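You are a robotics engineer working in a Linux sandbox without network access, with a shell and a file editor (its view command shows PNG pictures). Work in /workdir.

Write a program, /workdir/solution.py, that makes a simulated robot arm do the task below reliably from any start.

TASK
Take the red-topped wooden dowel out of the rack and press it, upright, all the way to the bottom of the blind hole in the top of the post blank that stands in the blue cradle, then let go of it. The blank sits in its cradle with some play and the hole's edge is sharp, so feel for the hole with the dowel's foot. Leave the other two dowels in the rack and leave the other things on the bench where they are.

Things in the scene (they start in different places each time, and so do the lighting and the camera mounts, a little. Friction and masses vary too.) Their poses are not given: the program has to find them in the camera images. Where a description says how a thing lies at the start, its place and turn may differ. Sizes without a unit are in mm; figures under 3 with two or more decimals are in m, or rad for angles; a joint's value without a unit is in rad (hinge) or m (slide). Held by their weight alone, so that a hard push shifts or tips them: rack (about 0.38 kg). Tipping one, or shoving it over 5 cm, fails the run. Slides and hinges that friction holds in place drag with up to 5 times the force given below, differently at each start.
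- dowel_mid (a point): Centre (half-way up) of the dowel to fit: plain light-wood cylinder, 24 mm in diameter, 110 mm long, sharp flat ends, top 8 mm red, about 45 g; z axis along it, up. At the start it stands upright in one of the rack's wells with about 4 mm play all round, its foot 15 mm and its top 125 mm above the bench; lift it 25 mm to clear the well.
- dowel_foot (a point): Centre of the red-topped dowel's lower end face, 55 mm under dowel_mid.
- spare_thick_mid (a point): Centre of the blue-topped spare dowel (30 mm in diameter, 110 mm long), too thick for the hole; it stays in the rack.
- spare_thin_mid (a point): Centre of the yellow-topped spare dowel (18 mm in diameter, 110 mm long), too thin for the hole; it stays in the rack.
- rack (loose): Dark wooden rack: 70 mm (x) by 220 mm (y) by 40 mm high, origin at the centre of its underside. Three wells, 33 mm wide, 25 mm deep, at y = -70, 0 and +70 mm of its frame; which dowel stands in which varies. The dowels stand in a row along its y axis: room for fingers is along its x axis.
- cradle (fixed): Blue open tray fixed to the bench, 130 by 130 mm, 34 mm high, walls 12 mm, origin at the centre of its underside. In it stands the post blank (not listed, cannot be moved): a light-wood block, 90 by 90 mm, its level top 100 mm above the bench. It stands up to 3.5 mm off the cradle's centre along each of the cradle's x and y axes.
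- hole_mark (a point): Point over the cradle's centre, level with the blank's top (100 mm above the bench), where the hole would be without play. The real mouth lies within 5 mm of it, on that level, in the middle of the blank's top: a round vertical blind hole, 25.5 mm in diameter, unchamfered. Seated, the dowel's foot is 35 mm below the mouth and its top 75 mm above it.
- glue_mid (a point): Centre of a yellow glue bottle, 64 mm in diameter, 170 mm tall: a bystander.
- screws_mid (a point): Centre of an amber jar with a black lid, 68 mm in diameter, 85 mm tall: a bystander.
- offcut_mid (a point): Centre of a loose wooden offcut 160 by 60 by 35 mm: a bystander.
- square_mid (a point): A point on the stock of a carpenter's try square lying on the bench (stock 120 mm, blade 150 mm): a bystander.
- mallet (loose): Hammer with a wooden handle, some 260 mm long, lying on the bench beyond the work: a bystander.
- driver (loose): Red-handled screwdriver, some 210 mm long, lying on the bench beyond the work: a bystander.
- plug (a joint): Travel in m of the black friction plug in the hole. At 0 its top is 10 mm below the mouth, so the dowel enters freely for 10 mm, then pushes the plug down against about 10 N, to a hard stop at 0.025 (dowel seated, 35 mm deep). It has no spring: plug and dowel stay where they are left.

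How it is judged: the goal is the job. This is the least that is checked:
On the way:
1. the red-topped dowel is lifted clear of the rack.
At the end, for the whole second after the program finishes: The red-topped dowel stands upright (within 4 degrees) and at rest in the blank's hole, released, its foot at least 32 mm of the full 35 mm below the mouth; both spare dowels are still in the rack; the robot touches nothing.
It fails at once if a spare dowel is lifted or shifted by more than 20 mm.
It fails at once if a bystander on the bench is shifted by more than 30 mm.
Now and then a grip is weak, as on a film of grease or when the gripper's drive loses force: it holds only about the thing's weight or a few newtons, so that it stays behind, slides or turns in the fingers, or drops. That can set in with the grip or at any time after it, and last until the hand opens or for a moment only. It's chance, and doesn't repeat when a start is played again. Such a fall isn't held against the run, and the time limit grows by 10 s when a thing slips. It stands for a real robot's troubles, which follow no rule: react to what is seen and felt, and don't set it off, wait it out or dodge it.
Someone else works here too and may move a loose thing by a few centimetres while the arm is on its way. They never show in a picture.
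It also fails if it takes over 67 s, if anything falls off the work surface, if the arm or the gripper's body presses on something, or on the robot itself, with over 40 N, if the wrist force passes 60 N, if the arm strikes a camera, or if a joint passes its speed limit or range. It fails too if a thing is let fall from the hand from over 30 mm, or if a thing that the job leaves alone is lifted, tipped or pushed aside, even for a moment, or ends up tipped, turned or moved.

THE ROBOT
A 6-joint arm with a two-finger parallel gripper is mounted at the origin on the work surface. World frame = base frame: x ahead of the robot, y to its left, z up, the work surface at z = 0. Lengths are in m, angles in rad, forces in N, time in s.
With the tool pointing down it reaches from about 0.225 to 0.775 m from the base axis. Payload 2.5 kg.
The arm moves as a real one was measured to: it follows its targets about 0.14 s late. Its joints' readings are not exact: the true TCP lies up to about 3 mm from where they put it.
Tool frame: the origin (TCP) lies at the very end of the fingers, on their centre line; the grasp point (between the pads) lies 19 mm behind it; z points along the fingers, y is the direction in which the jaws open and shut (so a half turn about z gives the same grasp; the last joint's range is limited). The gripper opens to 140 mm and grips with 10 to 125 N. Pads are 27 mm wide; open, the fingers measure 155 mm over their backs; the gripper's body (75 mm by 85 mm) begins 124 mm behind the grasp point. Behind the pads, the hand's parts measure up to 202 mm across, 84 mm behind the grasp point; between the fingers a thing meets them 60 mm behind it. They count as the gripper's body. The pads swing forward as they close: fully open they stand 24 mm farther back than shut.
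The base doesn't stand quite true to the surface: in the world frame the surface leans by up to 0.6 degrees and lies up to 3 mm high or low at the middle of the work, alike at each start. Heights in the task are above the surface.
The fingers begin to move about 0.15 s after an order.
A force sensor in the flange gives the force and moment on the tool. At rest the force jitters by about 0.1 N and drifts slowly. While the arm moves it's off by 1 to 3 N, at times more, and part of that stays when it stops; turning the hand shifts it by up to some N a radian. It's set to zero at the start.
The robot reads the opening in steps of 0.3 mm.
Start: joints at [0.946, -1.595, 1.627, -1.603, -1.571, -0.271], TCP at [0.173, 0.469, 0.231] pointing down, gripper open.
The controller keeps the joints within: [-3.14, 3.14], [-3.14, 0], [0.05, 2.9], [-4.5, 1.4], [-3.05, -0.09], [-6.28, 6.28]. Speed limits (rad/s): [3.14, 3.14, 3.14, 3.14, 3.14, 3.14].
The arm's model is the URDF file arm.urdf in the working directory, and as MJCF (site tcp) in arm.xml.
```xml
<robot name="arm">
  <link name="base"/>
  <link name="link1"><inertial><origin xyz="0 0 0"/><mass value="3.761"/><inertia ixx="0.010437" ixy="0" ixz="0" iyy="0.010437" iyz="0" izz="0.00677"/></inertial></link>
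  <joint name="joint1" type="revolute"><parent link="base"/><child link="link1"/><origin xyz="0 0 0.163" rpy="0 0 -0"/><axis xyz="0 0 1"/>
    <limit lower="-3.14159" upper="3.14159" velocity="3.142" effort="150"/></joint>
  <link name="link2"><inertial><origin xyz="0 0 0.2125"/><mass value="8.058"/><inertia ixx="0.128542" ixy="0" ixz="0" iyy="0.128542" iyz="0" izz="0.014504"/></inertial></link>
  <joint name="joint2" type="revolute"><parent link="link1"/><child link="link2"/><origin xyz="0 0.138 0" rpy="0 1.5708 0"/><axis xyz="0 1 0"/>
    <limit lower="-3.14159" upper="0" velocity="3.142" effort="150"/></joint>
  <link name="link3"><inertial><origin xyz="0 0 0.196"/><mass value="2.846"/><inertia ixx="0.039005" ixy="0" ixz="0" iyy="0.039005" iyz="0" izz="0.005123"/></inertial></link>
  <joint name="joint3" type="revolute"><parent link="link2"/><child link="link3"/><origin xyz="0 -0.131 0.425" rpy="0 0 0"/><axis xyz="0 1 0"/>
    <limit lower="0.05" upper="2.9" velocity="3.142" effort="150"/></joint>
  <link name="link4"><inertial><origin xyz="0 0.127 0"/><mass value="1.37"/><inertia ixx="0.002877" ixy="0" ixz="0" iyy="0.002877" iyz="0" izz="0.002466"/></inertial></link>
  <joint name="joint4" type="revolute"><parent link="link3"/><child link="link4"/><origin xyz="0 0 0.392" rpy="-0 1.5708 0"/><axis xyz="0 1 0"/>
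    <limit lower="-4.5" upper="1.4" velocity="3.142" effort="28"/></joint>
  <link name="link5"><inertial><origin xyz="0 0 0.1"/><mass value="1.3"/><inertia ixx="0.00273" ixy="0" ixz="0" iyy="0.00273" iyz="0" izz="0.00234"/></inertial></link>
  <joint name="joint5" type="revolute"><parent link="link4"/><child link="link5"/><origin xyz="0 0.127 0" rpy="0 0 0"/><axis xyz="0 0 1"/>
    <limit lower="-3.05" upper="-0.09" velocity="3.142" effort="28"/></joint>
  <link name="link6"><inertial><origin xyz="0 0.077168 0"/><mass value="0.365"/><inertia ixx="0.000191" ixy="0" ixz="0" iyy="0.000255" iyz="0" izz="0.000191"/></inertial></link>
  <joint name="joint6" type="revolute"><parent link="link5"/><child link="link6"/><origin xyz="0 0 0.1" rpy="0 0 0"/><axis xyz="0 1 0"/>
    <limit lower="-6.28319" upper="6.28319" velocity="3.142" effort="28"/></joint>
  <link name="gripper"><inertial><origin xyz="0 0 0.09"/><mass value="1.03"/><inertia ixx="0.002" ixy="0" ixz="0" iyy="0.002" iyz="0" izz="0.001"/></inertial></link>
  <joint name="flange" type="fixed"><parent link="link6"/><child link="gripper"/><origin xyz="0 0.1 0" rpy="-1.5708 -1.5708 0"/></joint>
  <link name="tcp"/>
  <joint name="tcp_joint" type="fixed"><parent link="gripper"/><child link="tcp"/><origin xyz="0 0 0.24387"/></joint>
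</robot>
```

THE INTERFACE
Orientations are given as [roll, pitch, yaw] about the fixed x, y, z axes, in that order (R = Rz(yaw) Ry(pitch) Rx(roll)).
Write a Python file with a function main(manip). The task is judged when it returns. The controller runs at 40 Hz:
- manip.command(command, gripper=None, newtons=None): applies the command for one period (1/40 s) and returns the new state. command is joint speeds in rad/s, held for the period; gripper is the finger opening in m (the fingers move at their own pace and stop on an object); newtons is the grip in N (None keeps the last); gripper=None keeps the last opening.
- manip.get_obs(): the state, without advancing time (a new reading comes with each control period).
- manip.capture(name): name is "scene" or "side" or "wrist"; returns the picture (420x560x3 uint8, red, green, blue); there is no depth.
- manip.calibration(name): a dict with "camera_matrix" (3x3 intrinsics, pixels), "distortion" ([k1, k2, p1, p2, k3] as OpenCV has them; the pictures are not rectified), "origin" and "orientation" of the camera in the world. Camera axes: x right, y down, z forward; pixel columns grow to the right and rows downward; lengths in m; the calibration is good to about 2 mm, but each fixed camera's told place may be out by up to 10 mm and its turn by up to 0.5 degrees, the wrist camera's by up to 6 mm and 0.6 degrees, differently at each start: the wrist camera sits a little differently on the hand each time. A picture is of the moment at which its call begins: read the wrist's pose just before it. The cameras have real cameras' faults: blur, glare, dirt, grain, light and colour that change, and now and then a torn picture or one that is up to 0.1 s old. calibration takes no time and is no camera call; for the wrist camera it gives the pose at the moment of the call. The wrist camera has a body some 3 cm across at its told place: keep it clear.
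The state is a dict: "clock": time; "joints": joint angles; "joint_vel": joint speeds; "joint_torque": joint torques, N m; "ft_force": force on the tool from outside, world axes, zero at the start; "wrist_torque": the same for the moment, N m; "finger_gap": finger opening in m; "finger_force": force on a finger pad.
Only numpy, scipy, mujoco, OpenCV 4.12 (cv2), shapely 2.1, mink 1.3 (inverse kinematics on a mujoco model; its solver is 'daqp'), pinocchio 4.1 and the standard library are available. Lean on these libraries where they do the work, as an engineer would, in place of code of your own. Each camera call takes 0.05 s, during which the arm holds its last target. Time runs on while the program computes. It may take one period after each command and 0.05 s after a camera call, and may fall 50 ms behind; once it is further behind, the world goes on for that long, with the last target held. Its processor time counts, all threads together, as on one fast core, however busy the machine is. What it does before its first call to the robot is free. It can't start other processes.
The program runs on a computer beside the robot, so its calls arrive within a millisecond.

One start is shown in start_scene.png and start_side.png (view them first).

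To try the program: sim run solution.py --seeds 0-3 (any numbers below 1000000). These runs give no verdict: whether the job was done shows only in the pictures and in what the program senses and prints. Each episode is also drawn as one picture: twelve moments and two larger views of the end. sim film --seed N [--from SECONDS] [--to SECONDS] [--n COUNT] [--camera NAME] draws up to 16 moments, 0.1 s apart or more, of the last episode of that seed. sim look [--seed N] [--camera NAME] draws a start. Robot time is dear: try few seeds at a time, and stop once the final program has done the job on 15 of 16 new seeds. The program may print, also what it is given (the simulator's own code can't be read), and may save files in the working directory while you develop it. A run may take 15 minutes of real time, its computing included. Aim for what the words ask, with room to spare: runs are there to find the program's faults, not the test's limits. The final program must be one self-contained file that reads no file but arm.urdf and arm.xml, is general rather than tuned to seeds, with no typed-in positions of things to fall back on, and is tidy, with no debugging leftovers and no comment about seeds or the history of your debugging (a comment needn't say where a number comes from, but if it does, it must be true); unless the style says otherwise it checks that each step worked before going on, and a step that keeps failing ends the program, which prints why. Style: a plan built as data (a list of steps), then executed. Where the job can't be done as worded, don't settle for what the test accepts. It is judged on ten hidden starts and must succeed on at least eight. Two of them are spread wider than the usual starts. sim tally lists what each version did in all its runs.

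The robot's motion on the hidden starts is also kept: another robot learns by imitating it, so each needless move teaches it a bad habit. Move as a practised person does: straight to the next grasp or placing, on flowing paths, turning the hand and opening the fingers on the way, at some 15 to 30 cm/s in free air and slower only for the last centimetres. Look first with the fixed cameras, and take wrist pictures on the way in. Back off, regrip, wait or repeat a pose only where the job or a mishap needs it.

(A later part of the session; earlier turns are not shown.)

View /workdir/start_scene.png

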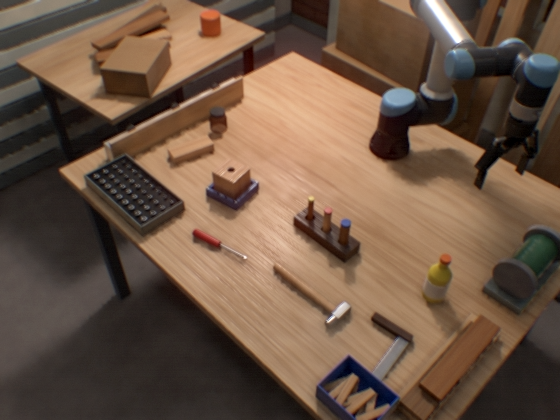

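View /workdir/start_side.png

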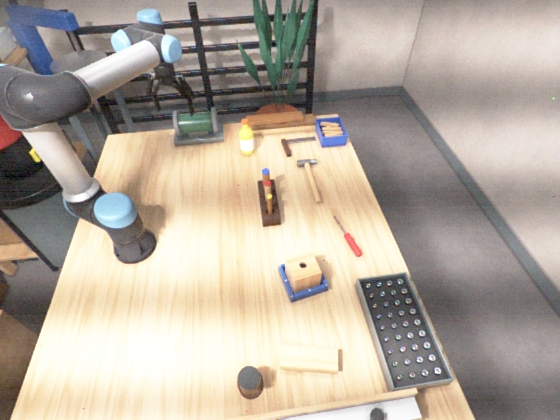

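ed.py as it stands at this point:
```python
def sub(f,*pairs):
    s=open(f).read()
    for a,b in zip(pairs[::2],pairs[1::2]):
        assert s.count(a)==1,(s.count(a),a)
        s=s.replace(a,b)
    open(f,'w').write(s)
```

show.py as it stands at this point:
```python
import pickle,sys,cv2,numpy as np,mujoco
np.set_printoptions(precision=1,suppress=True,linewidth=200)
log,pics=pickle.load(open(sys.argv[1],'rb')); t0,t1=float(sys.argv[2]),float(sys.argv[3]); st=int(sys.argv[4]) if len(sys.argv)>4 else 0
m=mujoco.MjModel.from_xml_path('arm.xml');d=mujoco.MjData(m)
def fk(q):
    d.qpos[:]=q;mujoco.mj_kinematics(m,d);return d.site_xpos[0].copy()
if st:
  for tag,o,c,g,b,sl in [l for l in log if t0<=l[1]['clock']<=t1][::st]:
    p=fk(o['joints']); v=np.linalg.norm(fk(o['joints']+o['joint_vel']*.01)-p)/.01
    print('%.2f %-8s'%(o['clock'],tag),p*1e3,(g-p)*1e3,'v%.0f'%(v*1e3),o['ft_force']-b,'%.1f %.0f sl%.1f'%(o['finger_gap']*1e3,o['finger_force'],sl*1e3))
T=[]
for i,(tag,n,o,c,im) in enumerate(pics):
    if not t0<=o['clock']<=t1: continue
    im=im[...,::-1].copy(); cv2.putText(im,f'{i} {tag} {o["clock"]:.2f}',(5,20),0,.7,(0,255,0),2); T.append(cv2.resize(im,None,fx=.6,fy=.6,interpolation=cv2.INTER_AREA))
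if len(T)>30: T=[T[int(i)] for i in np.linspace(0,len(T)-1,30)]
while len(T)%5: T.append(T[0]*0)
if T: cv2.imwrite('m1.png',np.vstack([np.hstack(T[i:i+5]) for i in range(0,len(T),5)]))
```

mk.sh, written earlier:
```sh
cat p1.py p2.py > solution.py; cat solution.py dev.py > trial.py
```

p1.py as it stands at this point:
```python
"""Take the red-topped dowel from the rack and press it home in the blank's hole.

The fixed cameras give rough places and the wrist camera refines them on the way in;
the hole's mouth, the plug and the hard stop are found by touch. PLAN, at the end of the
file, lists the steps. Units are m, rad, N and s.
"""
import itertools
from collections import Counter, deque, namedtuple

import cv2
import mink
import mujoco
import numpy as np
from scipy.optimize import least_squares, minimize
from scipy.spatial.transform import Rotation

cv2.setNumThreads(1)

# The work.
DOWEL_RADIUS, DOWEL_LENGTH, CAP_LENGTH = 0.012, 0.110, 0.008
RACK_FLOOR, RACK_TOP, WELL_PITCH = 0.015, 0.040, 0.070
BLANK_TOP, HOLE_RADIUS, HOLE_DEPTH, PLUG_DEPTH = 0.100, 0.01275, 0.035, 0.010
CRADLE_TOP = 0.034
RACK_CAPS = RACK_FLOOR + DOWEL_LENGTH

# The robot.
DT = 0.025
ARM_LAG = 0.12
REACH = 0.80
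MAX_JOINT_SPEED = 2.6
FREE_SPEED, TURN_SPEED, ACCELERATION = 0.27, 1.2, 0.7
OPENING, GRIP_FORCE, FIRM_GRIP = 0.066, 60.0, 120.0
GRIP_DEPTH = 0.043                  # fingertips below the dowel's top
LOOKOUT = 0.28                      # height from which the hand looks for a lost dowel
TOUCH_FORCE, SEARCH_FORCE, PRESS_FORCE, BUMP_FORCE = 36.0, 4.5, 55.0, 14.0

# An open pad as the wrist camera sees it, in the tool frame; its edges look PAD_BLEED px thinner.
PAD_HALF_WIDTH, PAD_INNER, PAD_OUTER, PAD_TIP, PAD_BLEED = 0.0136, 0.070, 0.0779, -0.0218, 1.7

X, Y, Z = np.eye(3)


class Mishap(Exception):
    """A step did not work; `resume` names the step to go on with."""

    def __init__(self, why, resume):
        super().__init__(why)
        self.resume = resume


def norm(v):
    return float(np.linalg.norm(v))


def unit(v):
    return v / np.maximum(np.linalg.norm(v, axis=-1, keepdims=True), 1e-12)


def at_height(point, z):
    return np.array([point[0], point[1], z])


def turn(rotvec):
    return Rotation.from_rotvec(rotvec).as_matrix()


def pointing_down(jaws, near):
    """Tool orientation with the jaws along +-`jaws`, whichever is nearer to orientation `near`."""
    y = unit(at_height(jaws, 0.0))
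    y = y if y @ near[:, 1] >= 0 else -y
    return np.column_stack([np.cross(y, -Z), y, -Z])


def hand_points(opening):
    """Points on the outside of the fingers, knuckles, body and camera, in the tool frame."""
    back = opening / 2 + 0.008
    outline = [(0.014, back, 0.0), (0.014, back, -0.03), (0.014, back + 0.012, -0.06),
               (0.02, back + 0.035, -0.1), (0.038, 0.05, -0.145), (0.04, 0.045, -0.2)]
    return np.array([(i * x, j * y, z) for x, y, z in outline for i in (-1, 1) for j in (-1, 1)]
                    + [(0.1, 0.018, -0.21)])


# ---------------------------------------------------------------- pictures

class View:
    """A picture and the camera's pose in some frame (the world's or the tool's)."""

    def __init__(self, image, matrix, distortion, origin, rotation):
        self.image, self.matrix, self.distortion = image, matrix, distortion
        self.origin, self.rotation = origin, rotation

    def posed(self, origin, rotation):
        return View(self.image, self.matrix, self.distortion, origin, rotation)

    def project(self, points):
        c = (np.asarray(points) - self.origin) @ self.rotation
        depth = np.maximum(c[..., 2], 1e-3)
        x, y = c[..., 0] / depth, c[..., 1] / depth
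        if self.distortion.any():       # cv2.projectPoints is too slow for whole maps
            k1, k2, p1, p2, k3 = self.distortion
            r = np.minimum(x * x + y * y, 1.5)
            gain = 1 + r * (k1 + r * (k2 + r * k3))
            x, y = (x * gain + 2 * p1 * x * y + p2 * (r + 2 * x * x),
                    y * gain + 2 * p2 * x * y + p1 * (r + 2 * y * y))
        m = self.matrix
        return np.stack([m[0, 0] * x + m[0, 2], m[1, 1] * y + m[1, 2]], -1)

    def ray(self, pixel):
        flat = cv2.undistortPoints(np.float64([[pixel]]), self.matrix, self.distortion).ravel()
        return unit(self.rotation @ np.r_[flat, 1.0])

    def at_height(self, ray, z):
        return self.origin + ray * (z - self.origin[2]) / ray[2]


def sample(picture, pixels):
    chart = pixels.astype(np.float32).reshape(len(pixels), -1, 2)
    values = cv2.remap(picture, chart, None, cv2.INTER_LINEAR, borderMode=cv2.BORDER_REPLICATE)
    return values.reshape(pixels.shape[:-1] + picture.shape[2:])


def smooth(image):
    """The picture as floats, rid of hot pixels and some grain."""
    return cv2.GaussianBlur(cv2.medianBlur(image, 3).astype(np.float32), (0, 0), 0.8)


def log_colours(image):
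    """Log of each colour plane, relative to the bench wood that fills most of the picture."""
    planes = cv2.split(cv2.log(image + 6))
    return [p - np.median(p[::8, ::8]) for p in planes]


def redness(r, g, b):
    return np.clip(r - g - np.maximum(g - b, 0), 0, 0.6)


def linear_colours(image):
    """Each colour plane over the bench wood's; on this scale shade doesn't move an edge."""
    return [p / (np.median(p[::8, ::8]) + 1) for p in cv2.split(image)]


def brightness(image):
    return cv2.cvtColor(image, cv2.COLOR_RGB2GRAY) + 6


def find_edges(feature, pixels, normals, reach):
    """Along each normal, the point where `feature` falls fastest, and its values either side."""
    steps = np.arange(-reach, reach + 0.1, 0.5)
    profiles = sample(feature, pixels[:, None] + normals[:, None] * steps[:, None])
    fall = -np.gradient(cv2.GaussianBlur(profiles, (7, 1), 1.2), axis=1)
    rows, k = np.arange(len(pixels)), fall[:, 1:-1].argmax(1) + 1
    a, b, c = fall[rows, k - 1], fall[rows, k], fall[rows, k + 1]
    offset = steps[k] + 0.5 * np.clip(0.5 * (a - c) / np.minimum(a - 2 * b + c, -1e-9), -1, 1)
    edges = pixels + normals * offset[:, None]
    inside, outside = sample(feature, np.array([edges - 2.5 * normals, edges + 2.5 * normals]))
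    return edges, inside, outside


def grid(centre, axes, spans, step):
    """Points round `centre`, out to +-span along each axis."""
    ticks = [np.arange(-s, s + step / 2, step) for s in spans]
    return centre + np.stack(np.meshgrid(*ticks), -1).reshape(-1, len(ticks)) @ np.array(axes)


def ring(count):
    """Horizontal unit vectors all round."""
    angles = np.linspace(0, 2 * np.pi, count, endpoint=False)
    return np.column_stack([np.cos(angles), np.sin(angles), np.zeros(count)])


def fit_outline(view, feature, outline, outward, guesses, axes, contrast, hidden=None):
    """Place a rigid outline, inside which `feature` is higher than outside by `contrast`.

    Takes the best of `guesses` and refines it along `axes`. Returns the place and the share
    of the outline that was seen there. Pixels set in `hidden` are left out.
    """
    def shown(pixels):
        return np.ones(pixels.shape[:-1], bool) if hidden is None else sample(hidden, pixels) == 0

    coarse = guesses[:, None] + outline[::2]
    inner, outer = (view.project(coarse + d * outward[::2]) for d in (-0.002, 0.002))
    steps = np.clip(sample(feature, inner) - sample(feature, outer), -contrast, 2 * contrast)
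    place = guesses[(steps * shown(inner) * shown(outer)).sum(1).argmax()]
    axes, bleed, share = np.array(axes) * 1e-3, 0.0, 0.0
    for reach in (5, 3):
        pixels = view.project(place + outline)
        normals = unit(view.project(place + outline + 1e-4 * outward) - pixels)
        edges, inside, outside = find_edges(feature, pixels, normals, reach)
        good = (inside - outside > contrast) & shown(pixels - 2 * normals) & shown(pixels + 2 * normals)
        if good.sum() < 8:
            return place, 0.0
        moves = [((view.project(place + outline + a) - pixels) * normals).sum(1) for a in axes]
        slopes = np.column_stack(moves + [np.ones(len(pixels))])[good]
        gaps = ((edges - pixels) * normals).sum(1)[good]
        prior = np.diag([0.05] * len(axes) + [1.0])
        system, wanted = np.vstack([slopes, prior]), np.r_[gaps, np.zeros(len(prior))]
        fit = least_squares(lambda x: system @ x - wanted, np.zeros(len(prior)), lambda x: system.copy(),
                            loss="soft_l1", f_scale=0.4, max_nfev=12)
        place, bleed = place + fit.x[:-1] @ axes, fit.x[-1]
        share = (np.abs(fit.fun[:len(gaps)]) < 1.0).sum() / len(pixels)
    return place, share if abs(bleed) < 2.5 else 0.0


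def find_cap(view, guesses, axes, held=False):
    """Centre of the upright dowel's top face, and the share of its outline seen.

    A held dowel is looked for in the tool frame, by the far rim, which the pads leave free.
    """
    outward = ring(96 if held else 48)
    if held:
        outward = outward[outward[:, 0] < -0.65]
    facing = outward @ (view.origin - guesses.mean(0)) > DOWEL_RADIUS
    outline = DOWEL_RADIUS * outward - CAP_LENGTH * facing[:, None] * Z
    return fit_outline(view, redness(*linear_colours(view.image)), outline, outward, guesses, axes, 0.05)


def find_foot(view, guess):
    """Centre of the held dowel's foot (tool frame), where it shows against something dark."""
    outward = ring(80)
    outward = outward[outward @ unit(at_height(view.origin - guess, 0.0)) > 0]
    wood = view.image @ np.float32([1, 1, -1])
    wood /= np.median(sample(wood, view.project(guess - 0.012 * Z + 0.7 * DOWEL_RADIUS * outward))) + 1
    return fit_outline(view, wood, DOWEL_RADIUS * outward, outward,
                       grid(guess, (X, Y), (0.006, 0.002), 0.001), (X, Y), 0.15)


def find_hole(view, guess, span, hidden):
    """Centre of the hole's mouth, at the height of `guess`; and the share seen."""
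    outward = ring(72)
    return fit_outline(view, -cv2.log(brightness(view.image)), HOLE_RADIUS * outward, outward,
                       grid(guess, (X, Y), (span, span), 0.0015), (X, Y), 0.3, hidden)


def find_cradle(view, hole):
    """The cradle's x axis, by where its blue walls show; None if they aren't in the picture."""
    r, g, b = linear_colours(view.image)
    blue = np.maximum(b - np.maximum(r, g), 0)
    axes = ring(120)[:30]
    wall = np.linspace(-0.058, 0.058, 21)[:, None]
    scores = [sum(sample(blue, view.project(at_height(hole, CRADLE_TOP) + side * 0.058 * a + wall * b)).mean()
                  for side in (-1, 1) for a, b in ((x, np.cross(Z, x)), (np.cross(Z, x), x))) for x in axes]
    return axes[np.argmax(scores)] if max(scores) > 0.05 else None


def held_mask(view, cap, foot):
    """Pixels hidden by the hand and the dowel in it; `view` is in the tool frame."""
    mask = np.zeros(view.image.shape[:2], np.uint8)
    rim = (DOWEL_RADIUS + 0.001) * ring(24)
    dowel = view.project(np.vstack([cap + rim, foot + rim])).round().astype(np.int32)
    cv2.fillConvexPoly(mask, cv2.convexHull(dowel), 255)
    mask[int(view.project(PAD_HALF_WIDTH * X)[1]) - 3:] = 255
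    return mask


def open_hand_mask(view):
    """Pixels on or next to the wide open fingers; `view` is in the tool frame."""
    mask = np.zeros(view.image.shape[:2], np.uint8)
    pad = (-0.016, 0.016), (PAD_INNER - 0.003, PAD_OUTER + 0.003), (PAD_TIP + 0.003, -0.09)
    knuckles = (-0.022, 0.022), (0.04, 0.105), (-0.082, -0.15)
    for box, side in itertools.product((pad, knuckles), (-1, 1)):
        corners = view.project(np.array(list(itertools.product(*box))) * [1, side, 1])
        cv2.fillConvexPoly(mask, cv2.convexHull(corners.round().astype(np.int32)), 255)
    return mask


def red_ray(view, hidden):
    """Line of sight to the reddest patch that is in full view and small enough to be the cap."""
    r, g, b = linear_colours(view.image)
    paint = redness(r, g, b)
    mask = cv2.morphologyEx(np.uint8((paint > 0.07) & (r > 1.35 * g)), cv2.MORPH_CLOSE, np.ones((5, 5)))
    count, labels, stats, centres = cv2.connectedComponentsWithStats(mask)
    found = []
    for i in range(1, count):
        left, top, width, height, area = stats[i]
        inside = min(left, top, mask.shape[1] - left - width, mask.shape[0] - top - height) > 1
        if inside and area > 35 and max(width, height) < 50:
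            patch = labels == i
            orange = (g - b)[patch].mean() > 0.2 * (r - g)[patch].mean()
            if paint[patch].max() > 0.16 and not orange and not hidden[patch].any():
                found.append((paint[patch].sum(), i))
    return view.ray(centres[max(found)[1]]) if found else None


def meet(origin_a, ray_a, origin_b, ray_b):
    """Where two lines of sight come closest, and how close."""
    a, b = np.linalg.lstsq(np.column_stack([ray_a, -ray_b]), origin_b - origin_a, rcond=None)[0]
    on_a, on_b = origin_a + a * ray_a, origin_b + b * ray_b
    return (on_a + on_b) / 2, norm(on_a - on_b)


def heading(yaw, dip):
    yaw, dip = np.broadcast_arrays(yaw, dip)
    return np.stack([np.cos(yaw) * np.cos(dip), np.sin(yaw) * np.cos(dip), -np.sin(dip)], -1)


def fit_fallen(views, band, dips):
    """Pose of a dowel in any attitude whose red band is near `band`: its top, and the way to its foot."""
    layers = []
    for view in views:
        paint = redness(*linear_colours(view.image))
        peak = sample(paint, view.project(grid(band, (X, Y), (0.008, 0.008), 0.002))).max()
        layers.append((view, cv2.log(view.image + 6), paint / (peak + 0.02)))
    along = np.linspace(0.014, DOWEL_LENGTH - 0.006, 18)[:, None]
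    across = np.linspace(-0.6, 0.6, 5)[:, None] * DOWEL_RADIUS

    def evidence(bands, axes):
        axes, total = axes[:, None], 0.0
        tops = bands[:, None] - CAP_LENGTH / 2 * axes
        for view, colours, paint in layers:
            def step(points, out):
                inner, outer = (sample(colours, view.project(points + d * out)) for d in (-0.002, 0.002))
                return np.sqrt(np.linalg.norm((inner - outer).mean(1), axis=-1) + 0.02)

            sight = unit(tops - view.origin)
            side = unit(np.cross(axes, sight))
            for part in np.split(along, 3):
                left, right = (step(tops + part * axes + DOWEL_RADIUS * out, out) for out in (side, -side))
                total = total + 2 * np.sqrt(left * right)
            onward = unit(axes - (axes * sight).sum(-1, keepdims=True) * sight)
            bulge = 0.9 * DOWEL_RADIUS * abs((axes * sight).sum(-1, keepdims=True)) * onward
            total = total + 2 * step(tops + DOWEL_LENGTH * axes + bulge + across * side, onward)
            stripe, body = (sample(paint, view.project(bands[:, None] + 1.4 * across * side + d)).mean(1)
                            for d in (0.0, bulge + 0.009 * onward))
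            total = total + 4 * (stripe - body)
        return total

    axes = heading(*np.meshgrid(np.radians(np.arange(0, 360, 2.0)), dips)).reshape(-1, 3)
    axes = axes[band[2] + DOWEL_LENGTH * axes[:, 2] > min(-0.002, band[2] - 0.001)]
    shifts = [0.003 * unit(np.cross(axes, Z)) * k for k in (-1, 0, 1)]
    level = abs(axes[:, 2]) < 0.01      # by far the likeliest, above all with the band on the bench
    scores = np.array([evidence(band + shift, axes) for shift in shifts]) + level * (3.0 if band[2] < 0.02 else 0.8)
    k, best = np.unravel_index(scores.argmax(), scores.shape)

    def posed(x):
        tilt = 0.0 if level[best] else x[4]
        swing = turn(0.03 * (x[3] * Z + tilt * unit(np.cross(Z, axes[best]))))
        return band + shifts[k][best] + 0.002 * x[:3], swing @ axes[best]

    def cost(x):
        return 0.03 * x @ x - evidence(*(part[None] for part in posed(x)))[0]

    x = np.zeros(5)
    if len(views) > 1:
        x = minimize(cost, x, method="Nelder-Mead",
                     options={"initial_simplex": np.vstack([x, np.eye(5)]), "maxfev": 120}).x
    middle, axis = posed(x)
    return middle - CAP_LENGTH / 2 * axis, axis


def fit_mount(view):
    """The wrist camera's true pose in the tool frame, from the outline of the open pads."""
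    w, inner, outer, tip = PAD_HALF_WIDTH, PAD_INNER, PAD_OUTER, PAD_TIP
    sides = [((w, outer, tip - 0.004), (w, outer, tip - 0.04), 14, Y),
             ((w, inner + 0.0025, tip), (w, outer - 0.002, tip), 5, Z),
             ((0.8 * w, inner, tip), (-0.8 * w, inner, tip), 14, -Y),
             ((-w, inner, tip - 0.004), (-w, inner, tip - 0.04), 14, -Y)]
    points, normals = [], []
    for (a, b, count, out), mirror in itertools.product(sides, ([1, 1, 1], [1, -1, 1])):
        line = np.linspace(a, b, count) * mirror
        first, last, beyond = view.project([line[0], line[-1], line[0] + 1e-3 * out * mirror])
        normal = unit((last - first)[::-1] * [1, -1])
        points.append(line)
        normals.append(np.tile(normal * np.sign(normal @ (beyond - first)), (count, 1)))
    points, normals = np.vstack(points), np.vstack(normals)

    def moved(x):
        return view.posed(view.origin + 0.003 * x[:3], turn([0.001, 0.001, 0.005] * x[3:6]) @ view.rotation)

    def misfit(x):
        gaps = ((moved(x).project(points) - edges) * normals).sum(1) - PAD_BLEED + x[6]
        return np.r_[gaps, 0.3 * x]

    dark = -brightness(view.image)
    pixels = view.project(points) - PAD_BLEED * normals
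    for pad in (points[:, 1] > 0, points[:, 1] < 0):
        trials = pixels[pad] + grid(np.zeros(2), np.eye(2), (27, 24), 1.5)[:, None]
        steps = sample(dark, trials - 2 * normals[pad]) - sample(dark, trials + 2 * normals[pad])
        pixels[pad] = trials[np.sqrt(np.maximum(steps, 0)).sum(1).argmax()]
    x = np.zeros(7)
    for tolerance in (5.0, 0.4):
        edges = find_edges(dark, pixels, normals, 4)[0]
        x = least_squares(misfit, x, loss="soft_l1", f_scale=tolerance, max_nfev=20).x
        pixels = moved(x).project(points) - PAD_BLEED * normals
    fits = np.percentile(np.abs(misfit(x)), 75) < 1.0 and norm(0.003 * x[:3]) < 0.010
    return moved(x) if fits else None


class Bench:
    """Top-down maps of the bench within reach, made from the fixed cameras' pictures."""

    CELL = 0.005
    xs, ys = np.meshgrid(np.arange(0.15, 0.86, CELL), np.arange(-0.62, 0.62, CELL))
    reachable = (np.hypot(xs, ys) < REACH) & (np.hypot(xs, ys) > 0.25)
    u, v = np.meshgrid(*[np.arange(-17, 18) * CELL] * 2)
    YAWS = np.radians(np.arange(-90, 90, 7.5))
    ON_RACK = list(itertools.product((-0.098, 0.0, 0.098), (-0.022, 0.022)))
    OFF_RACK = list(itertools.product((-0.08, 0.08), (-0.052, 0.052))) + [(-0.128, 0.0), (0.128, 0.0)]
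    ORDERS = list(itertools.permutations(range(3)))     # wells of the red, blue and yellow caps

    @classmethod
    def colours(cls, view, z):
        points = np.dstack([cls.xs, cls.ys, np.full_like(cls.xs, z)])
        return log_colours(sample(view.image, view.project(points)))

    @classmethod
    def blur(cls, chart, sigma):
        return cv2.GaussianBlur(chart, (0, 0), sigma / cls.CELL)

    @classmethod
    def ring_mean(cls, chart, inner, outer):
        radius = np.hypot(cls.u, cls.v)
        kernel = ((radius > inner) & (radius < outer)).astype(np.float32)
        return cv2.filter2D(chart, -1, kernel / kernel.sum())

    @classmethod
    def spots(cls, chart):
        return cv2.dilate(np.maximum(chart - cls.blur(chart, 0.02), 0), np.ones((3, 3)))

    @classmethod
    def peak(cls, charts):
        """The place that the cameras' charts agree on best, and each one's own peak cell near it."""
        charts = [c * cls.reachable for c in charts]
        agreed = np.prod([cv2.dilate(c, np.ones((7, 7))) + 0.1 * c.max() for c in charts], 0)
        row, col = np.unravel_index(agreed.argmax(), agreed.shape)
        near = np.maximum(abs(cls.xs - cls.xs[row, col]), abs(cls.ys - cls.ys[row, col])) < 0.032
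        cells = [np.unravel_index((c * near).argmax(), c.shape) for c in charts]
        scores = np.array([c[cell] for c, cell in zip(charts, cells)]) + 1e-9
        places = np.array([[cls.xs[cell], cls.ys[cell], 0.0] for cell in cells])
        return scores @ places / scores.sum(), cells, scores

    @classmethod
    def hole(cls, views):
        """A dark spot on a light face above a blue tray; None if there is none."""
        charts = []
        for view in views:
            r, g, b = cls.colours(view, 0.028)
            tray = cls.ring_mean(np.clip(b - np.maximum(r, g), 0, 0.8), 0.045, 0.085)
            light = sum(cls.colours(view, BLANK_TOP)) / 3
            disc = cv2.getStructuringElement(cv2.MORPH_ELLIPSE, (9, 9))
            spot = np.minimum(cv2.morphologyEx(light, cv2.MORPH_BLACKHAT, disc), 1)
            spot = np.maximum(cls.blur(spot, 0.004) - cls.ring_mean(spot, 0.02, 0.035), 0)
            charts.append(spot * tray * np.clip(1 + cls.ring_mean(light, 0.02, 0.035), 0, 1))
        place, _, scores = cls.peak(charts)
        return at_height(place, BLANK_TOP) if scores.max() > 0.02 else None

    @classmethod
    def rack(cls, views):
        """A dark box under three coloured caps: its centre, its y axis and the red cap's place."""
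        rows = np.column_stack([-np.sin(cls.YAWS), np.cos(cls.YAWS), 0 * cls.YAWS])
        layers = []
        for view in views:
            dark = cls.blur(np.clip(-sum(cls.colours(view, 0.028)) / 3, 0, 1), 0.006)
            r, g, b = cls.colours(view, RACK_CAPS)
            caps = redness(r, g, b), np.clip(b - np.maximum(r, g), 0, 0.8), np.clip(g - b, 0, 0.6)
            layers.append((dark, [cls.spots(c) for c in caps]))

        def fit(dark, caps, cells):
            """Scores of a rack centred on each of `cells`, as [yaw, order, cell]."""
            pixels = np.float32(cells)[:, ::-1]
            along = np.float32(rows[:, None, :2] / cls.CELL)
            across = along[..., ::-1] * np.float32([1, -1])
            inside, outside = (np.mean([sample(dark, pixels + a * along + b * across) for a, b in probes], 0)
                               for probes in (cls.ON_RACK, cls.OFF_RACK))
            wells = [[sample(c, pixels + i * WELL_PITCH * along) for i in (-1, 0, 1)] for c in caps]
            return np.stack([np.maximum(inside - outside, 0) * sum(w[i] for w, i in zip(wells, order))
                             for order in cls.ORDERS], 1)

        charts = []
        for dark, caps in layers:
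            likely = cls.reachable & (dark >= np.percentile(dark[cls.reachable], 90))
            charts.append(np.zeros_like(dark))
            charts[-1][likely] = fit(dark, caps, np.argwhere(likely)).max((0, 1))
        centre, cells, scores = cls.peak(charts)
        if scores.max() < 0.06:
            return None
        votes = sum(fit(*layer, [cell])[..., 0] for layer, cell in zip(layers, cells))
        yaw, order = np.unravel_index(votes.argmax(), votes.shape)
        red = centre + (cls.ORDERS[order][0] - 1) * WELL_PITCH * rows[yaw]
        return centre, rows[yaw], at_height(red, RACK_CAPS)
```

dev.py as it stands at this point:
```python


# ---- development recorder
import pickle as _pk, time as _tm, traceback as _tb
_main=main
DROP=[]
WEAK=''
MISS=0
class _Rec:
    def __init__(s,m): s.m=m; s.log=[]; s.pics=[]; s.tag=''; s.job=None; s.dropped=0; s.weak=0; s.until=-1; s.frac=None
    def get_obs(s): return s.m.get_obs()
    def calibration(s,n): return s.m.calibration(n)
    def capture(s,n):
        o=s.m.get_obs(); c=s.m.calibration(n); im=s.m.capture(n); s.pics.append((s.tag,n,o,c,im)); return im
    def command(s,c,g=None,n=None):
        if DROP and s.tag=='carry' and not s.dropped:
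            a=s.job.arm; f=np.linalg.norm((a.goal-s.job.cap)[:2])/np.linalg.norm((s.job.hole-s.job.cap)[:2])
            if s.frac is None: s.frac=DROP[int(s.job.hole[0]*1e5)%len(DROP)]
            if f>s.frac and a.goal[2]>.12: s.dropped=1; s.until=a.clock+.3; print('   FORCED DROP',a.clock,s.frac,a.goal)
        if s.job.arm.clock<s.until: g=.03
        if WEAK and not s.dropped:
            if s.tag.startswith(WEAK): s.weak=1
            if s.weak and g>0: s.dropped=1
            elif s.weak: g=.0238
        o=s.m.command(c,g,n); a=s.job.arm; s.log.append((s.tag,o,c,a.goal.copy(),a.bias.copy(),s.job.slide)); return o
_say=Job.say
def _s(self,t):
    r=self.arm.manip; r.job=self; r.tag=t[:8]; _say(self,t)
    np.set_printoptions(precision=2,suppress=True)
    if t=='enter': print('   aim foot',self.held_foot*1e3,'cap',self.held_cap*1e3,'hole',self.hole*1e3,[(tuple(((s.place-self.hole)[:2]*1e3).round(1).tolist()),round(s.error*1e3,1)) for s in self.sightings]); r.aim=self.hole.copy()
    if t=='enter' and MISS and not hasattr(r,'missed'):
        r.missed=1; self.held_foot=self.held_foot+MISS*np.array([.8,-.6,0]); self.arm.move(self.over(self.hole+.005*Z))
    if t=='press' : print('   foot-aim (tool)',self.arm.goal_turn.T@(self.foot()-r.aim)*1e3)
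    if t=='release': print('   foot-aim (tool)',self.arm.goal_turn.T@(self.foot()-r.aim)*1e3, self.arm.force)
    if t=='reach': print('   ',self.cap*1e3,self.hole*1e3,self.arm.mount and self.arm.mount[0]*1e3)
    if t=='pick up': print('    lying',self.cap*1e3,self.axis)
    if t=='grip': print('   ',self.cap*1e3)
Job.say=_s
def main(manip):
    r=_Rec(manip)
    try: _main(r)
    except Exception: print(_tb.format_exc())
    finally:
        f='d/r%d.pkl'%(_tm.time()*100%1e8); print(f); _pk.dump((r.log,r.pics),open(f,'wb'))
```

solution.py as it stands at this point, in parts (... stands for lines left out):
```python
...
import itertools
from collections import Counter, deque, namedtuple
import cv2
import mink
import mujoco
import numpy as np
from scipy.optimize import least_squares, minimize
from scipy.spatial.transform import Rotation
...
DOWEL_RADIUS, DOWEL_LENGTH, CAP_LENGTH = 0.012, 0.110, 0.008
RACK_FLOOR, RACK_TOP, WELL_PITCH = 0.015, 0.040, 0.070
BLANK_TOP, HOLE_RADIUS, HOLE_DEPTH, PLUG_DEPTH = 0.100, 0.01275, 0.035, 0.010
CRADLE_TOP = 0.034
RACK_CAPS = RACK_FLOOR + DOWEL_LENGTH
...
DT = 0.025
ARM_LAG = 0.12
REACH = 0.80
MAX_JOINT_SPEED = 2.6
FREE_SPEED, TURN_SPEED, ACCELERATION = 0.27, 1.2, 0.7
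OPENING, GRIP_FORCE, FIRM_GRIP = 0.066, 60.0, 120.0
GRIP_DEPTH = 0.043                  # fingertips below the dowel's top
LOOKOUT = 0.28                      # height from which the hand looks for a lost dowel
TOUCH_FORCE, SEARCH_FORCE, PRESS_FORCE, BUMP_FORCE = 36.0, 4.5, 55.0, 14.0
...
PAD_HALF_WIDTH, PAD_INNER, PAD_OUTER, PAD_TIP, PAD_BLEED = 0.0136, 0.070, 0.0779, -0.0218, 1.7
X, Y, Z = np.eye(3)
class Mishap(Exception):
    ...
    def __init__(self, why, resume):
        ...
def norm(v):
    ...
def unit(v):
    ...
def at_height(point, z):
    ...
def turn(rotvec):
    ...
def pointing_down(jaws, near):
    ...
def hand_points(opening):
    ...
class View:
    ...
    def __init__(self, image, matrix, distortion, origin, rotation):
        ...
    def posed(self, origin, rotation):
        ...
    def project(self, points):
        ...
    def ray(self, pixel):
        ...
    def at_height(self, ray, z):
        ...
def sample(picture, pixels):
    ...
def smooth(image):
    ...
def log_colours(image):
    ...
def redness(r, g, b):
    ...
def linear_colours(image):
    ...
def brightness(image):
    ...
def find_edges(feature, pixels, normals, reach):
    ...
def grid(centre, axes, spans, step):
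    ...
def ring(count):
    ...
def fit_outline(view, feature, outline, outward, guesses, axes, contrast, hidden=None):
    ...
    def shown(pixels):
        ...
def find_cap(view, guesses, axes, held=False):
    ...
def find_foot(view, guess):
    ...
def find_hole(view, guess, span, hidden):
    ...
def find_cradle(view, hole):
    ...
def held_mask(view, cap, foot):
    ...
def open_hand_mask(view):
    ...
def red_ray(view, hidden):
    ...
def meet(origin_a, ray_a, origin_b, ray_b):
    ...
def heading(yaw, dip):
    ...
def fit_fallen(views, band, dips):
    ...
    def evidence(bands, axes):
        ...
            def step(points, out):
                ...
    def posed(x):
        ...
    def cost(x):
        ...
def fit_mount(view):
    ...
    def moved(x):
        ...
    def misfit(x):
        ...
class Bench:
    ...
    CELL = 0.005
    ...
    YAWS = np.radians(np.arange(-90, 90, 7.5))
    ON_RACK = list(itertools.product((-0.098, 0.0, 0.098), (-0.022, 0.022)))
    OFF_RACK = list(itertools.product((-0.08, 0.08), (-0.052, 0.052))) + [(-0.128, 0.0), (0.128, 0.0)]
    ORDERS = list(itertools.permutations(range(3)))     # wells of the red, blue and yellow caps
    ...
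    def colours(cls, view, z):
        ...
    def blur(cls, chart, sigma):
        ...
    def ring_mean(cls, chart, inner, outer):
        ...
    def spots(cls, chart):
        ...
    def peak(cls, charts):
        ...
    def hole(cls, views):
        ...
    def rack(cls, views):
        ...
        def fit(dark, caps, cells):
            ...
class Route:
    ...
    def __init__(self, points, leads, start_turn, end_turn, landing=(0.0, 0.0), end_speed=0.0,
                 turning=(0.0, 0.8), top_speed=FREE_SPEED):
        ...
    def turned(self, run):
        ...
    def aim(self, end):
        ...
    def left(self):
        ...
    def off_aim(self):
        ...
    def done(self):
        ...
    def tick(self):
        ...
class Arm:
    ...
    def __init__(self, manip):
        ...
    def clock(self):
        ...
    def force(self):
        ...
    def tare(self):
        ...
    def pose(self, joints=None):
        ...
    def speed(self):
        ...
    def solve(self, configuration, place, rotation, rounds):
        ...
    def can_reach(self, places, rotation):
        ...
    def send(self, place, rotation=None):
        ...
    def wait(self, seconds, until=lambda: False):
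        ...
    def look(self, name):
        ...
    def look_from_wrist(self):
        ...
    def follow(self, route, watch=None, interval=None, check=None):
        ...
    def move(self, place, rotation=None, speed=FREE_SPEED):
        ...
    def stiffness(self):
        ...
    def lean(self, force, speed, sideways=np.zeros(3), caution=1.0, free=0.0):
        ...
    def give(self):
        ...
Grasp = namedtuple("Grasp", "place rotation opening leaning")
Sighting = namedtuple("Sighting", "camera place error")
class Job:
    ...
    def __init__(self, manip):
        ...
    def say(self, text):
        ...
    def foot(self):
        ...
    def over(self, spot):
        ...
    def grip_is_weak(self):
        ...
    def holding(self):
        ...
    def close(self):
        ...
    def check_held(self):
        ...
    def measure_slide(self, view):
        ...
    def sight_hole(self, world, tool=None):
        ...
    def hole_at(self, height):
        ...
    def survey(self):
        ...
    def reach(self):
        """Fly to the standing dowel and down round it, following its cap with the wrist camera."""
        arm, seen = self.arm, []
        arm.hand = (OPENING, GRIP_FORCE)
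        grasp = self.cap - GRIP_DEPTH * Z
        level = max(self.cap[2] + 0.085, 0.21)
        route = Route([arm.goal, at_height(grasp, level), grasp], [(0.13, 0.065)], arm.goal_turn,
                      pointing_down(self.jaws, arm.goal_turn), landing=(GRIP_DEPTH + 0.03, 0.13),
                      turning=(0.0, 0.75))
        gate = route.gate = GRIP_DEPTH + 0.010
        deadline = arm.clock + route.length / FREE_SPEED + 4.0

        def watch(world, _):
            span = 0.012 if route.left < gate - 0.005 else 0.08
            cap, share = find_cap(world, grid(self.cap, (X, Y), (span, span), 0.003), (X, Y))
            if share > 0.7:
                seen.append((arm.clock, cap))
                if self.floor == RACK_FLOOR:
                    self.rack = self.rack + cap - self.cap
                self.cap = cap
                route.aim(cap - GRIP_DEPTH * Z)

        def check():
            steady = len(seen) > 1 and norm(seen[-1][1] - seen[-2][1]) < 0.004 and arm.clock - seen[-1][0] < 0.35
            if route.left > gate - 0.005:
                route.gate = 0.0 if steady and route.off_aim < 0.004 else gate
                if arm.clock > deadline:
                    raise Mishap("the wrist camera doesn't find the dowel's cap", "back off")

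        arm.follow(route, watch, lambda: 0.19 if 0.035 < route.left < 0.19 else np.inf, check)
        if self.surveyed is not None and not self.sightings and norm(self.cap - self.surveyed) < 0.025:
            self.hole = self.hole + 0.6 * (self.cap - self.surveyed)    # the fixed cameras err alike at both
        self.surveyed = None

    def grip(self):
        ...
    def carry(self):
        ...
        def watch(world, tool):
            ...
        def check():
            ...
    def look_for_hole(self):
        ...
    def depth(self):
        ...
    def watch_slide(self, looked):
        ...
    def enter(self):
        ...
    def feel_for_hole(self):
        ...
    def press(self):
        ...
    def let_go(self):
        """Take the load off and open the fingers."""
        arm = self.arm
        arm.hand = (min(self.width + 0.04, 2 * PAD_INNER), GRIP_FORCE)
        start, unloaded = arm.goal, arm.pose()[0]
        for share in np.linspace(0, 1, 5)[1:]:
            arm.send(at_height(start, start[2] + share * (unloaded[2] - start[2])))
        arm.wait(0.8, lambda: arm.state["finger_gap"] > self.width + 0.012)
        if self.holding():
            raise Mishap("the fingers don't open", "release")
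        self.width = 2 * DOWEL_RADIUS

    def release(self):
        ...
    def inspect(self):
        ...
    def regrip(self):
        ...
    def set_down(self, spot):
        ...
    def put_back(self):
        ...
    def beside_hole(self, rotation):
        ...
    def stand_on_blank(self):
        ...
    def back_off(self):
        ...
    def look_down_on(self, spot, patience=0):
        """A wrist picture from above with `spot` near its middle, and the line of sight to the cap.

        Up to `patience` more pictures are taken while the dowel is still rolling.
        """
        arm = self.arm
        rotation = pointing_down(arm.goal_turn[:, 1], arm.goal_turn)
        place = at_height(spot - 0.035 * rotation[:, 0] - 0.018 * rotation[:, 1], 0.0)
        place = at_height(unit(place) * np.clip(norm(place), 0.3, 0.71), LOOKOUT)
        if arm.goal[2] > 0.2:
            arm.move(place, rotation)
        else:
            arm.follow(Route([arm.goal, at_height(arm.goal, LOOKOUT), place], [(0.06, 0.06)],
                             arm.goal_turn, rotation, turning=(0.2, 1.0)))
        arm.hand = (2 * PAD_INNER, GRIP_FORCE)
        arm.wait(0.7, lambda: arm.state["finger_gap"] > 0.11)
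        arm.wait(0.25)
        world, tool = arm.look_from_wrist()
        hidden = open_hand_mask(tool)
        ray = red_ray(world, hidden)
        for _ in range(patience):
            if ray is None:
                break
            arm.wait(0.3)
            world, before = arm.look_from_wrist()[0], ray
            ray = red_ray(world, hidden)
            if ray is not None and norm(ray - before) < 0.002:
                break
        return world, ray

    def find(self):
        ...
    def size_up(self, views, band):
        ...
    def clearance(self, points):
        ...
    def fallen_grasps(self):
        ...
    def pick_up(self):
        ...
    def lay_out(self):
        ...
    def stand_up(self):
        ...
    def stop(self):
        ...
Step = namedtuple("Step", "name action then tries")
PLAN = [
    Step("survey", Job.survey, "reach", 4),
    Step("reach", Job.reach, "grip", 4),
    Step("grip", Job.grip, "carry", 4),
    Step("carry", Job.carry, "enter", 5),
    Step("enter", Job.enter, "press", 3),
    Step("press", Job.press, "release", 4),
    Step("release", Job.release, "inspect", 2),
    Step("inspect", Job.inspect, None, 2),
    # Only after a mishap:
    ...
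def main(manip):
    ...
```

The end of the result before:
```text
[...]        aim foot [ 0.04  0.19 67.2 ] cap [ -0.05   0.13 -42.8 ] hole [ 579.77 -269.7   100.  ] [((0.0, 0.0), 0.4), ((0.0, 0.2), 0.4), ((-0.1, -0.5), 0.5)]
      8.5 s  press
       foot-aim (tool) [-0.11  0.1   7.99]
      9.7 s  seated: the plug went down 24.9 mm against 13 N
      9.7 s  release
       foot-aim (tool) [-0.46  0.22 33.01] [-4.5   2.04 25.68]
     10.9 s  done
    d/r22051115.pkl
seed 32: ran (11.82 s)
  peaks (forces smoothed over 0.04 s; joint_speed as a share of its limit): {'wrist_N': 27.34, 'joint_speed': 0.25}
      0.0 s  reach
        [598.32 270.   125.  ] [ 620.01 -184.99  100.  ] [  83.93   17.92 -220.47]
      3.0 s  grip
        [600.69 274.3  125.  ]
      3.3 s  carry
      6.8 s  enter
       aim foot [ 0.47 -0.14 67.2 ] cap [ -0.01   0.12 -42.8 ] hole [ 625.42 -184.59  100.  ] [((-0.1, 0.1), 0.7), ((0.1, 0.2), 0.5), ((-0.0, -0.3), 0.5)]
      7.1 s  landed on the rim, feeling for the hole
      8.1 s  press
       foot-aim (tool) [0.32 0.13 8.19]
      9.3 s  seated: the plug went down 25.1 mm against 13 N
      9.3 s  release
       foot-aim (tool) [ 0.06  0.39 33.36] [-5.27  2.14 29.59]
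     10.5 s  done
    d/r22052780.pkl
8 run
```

```bash
cd /workdir; python - <<'E'
from ed import sub
sub('p2.py','''        arm, seen = self.arm, []
        arm.hand = (OPENING, GRIP_FORCE)
''','''        arm, seen = self.arm, []
''','''            steady = len(seen) > 1 and norm(seen[-1][1] - seen[-2][1]) < 0.004 and arm.clock - seen[-1][0] < 0.35
            if route.left > gate - 0.005:
                route.gate = 0.0 if steady and route.off_aim < 0.004 else gate
                if arm.clock > deadline:
                    raise Mishap("the wrist camera doesn't find the dowel's cap", "back off")
''','''            if route.left < gate - 0.005:
                return
            unseen = arm.clock - seen[-1][0] if seen else np.inf
            steady = len(seen) > 1 and unseen < 0.35 and norm(seen[-1][1] - seen[-2][1]) < 0.004
            arm.hand = (OPENING if unseen < 0.7 else WIDE_OPEN, GRIP_FORCE)     # wide fingers hide less
            ready = steady and route.off_aim < 0.004 and arm.state["finger_gap"] < 0.11
            route.gate = 0.0 if ready else gate
            if arm.clock > deadline:
                raise Mishap("the wrist camera doesn't find the dowel's cap", "back off")
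''','arm.hand = (2 * PAD_INNER, GRIP_FORCE)','arm.hand = (WIDE_OPEN, GRIP_FORCE)','0.04, 2 * PAD_INNER)','0.04, WIDE_OPEN)')
sub('p1.py','OPENING, GRIP_FORCE, FIRM_GRIP = 0.066, 60.0, 120.0','OPENING, WIDE_OPEN = 0.066, 0.140\nGRIP_FORCE, FIRM_GRIP = 60.0, 120.0')
sub('dev.py',"    if t=='reach':","    if t=='reach' and SHIFT and not hasattr(r,'sh'):\n        r.sh=1; k=self.cap[0]*1e4; self.cap=self.cap+SHIFT*np.array([np.cos(k),np.sin(k),0]); print('   shift',np.cos(k),np.sin(k))\n    if t=='reach':","MISS=0\n","MISS=0\nSHIFT=0\n")
E
sh mk.sh; sed "s/^SHIFT=0/SHIFT=.045/" trial.py > w1.py; sim run w1.py --seeds 33-35 | grep -v -e drawn -e survey -e inspect -e printed -e aim;  sim run trial.py --seeds 36 | tee o.txt| grep -v -e drawn -e survey -e inspect -e printed -e aim; python show.py $(grep -o 'd/r.*pkl' o.txt) 0 12 4 | cut -c1-64
```

```text
seed 33: ran (12.07 s)
  peaks (forces smoothed over 0.04 s; joint_speed as a share of its limit): {'wrist_N': 27.5, 'joint_speed': 0.22}
      0.0 s  reach
       shift 0.9180238688075786 0.39652512694603076
        [643.28 285.87 125.  ] [ 509.66 -287.33  100.  ] [  79.08   17.22 -223.91]
      3.1 s  grip
        [604.81 266.38 125.  ]
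      3.5 s  carry
      7.3 s  enter
      8.3 s  press
      9.6 s  seated: the plug went down 24.9 mm against 12 N
      9.6 s  release
     10.7 s  done
    d/r22062428.pkl
seed 34: ran (12.57 s, 0.15 s of it while the program computed)
  peaks (forces smoothed over 0.04 s; joint_speed as a share of its limit): {'wrist_N': 28.13, 'joint_speed': 0.31}
      0.0 s  reach
       shift 0.9587712160428559 0.2841790901662248
        [ 504.36 -139.1   125.  ] [445.   208.31 100.  ] [  88.17   20.08 -222.52]
      4.0 s  grip
        [ 454.06 -144.7   125.  ]
      4.3 s  carry
      7.4 s  enter
      8.7 s  press
     10.0 s  seated: the plug went down 25.0 mm against 13 N
     10.0 s  release
     11.2 s  done
    d/r22062437.pkl
seed 35: ran (12.2 s, 0.25 s of it while the program computed)
  peaks (forces smoothed over 0.04 s; joint_speed as a share of its limit): {'wrist_N': 25.86, 'joint_speed': 0.27}
      0.0 s  reach
       shift -0.2221659753870364 -0.9750088611804134
        [581.7  105.05 125.  ] [ 600.   -372.38  100.  ] [  87.81   15.72 -227.52]
      3.4 s  grip
        [589.6  163.44 125.  ]
      3.7 s  carry
      7.5 s  enter
      8.4 s  press
      9.5 s  seated: the plug went down 25.1 mm against 13 N
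      9.5 s  release
     10.7 s  done
    d/r22062369.pkl
3 run
seed 36: ran (12.35 s)
  peaks (forces smoothed over 0.04 s; joint_speed as a share of its limit): {'wrist_N': 27.26, 'joint_speed': 0.25}
      0.0 s  reach
        [508.38 139.55 125.  ] [ 460.   -320.28  100.  ] [  84.14   15.69 -225.64]
      3.0 s  grip
        [506.26 129.48 125.  ]
      3.3 s  carry
      7.1 s  enter
      7.4 s  landed on the rim, feeling for the hole
      8.6 s  press
      9.8 s  seated: the plug went down 25.2 mm against 13 N
      9.8 s  release
     11.0 s  done
    d/r22066248.pkl
1 run
0.17 reach    [173.2 469.  231.2] [ 0.3 -0.3 -0. ] v0 [-0.   0.1
0.28 reach    [173.8 468.5 231.2] [ 4.1 -4.  -0.3] v23 [-0.2  0.
0.38 reach    [177.3 464.9 230.9] [ 9.9 -9.7 -0.5] v79 [-0.9  0.
0.47 reach    [185.5 457.1 230.4] [ 16.1 -15.9  -1. ] v147 [-1. 
0.57 reach    [198.5 444.4 229.6] [ 21.7 -21.6  -1.4] v216 [-1.1
0.68 reach    [215.7 427.7 228.6] [ 23.7 -23.8  -1.6] v256 [-0.4
0.78 reach    [234.5 409.3 227.4] [ 24.2 -24.3  -1.6] v266 [0.  
0.88 reach    [253.7 390.6 226.2] [ 24.3 -24.5  -1.6] v269 [-0.4
0.97 reach    [272.9 371.7 225. ] [ 24.3 -24.5  -1.6] v269 [ 0.3
1.07 reach    [292.1 352.8 223.7] [ 24.3 -24.6  -1.6] v270 [ 0.3
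1.18 reach    [311.3 333.9 222.5] [ 24.3 -24.6  -1.6] v269 [-0.1
1.27 reach    [330.5 315.  221.3] [ 24.3 -24.6  -1.6] v269 [ 0.8
1.38 reach    [349.8 296.2 220.1] [ 24.4 -24.6  -1.6] v270 [ 0.4
1.48 reach    [369.  277.3 218.9] [ 24.4 -24.6  -1.6] v270 [ 0.5
1.57 reach    [388.2 258.4 217.7] [ 24.4 -24.6  -1.6] v270 [1.  
1.68 reach    [407.4 239.5 216.4] [ 24.4 -24.6  -2.1] v271 [ 0.5
1.77 reach    [426.6 220.6 214.7] [ 29.  -29.2  -5.3] v271 [0.5 
1.93 reach    [454.7 192.  209.1] [ 22.5 -28.4  -9.4] v282 [ 0.5
2.08 reach    [481.2 160.  195.6] [ 16.8 -20.6 -17. ] v258 [ 2.2
2.17 reach    [493.9 144.9 182.6] [ 10.6 -12.7 -20.9] v231 [ 0.6
2.33 reach    [503.8 132.8 158.8] [  2.4  -3.  -17.1] v135 [ 0.8
2.42 reach    [505.8 130.5 145.7] [  0.4  -1.  -16.9] v135 [ 0.7
2.58 reach    [506.2 129.6 126. ] [  0.   -0.1 -16.8] v122 [-0.2
2.67 reach    [506.4 129.5 113. ] [ -0.1  -0.  -16.8] v133 [ 0.1
2.77 reach    [506.3 129.5 100.1] [ -0.1   0.  -13.7] v123 [-0.9
2.88 reach    [506.1 129.5  89.8] [ 0.1  0.  -6.9] v78 [ 0.2  0.
2.98 reach    [506.1 129.5  84.5] [ 0.1  0.  -2.5] v32 [ 0.1 -0.
3.08 grip     [506.2 129.5  82.6] [ 0.1  0.  -0.6] v8 [ 0.4 -0.1
3.17 grip     [506.2 129.5  82.1] [ 0.  -0.  -0.1] v2 [ 0.2 -0.5
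3.27 grip     [506.2 129.5  82. ] [ 0. -0. -0.] v1 [ 0.  -0.3 -0
3.42 carry    [506.4 129.5  82.3] [-0.2 -0.   1.1] v1 [0.3 0.  2
3.52 carry    [506.1 129.5  83.4] [0.2 0.  7.8] v36 [ 0.1 -0.4 -
3.62 carry    [506.  129.5  89.8] [ 0.3  0.  16.3] v95 [ 0.1  0.
3.77 carry    [506.4 129.5 112.2] [-0.2  0.  29. ] v167 [-0.2  0
3.92 carry    [506.7 129.4 148.4] [-0.6 -1.4 33.3] v260 [0.8 0.3
4.03 carry    [506.5 127.9 173.4] [ -1.5 -10.3  36.6] v267 [ 0.5
4.17 carry    [505.3 116.6 207.9] [ -2.6 -20.   22.4] v230 [ 0.6
4.28 carry    [503.7 100.4 224.8] [ -3.6 -28.8  13.6] v243 [0.2 
4.38 carry    [501.3  77.7 235. ] [ -4.8 -39.7   4.9] v259 [0.2 
4.53 carry    [497.1  39.1 239.3] [ -4.1 -34.7   0.5] v267 [ 0.7
4.62 carry    [494.2  12.1 239.7] [ -4.1 -34.5   0.1] v272 [ 0.4
4.72 carry    [491.4 -14.9 239.8] [ -4.8 -41.1  -0. ] v269 [ 0.3
4.88 carry    [487.1 -54.7 239.7] [ -4.1 -34.9  -0. ] v268 [-0.6
4.97 carry    [484.2 -81.8 239.7] [ -4.1 -34.6   0. ] v273 [-0.3
5.12 carry    [ 479.9 -123.2  239.7] [ -4.  -33.4   0. ] v257 [-
5.22 carry    [ 477.1 -148.6  239.7] [ -4.1 -34.9   0. ] v273 [ 
5.33 carry    [ 474.3 -175.7  239.8] [ -4.1 -34.6  -0. ] v271 [0
5.47 carry    [ 469.9 -217.2  239.8] [ -4.  -33.5   0. ] v258 [ 
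5.58 carry    [ 467.2 -242.5  239.8] [ -4.6 -39.4  -1.1] v273 [ 
5.72 carry    [ 463.2 -279.4  238.3] [ -2.8 -23.6  -3.8] v210 [ 
5.88 carry    [ 460.4 -303.6  233.3] [ -1.3 -11.4  -4.6] v114 [ 
6.03 carry    [ 459.  -315.8  227.5] [-0.7 -6.7 -6.2] v67 [-0.3 
6.17 carry    [ 458.3 -322.8  219.4] [ 1.  -3.3 -8.6] v69 [ 0.6 
6.28 carry    [ 459.1 -325.3  212.8] [  2.7  -1.4 -11.9] v80 [0.
6.42 carry    [ 461.6 -326.5  201.3] [ 1.2 -0.3 -9.5] v75 [-0.8 
6.58 carry    [ 462.7 -326.8  190.3] [ 0.5 -0.1 -7.7] v62 [0.4 0
6.72 carry    [ 463.1 -326.9  182.8] [ 0.2 -0.1 -2.7] v29 [-0.  
6.88 carry    [ 463.2 -326.9  180.2] [ 0.1 -0.1 -0.7] v9 [ 0.1 -
6.97 carry    [ 463.3 -327.   179.3] [ 0.  0. -4.] v16 [ 0.5 -0.
7.08 carry    [ 463.3 -327.   176.4] [ 0.  -0.  -3.2] v32 [-0.2 
7.17 enter    [ 463.3 -326.9  174. ] [ 0.  -0.  -2.6] v19 [0.2 0
7.28 enter    [ 463.3 -326.9  171.9] [ 0. -0. -3.] v24 [0.1 0.4 
7.38 enter    [ 463.3 -326.9  169.5] [ 0.  -0.  -1.8] v22 [ 0.1 
7.47 landed o [ 463.4 -327.   168.2] [-0.   0.2  0. ] v9 [ 1.4 -
7.58 landed o [ 463.4 -326.9  168. ] [-0.1  0.1  0. ] v1 [ 1.5 -
7.67 landed o [ 463.5 -326.8  168.1] [-0.1  0.1 -0.3] v1 [ 1.2 -
7.78 landed o [ 463.5 -326.8  167.9] [-0.1  0.  -0.3] v2 [ 1.3 -
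7.88 landed o [ 463.5 -326.8  167.7] [-0.1  0.  -0.3] v2 [ 1.4 -
7.97 landed o [ 463.6 -326.8  167.4] [-0.1  0.  -0.4] v3 [ 1.3 -
8.12 landed o [ 463.6 -326.8  166.6] [-0.1  0.  -2.1] v10 [ 1.2 
8.22 landed o [ 463.6 -326.8  165.1] [-0.1  0.  -2.1] v18 [ 0.7 
8.32 landed o [ 463.6 -326.8  163.5] [-0.1  0.  -2.5] v16 [ 1.6 
8.47 landed o [ 463.6 -326.8  160.7] [-0.1  0.  -2.2] v14 [ 1.8 
8.57 landed o [ 463.7 -326.9  159. ] [-0.1  0.  -2.9] v22 [1.3 0
8.68 press    [ 463.8 -327.1  157.6] [-0.2  0.4 -3. ] v17 [-2.  
8.78 press    [ 463.8 -327.1  156. ] [-0.3  0.4 -3. ] v16 [-1.7 
8.93 press    [ 463.7 -327.1  153.9] [-0.3  0.4 -3.9] v16 [-1.7 
9.03 press    [ 463.7 -327.1  151.6] [-0.4  0.5 -4.6] v28 [-1.6 
9.12 press    [ 463.7 -327.1  148.8] [-0.4  0.5 -4.8] v30 [-1.4 
9.28 press    [ 463.7 -327.   145. ] [-0.4  0.5 -4. ] v19 [-0.5 
9.38 press    [ 463.7 -327.   142.7] [-0.4  0.5 -4.7] v26 [-1.  
9.47 press    [ 463.7 -327.1  139.8] [-0.4  0.5 -4.9] v30 [-1.1 
9.62 press    [ 463.7 -327.   135.8] [-0.4  0.5 -2.5] v18 [-0.2 
9.72 press    [ 463.7 -327.1  134.5] [-0.4  0.5 -3. ] v13 [-0.4 
9.82 press    [ 463.8 -327.3  133.6] [-0.5  0.8 -1.3] v4 [-4.6  
9.97 release  [ 463.7 -327.1  133.8] [-0.5  0.6 -0.2] v3 [-1.3  
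10.07 release  [ 463.4 -326.7  133.6] [-0.2  0.2 -0. ] v12 [0.4 
10.18 release  [ 463.2 -326.5  133.6] [ 0.  -0.   2.6] v5 [ 0.3 
10.28 release  [ 463.1 -326.4  136. ] [ 0.1 -0.1  9.8] v49 [-0.1
10.38 release  [ 463.1 -326.4  144. ] [ 0.1 -0.1 18.5] v113 [ 0.
10.47 release  [ 463.2 -326.5  158.7] [ 0.1 -0.1 24.4] v179 [ 0.
10.57 release  [ 463.4 -326.7  177.3] [-0.2  0.2 20.4] v179 [-0.
10.68 release  [ 463.5 -326.8  192.8] [-0.2  0.3 12.9] v128 [0.2
10.78 release  [ 463.5 -326.7  202.5] [-0.2  0.2  5.5] v66 [ 0.1
10.88 release  [ 463.4 -326.6  206.8] [-0.1  0.1  1.8] v25 [0.5 
10.97 release  [ 463.3 -326.6  208.1] [-0.1  0.   0.4] v6 [-0.1
```

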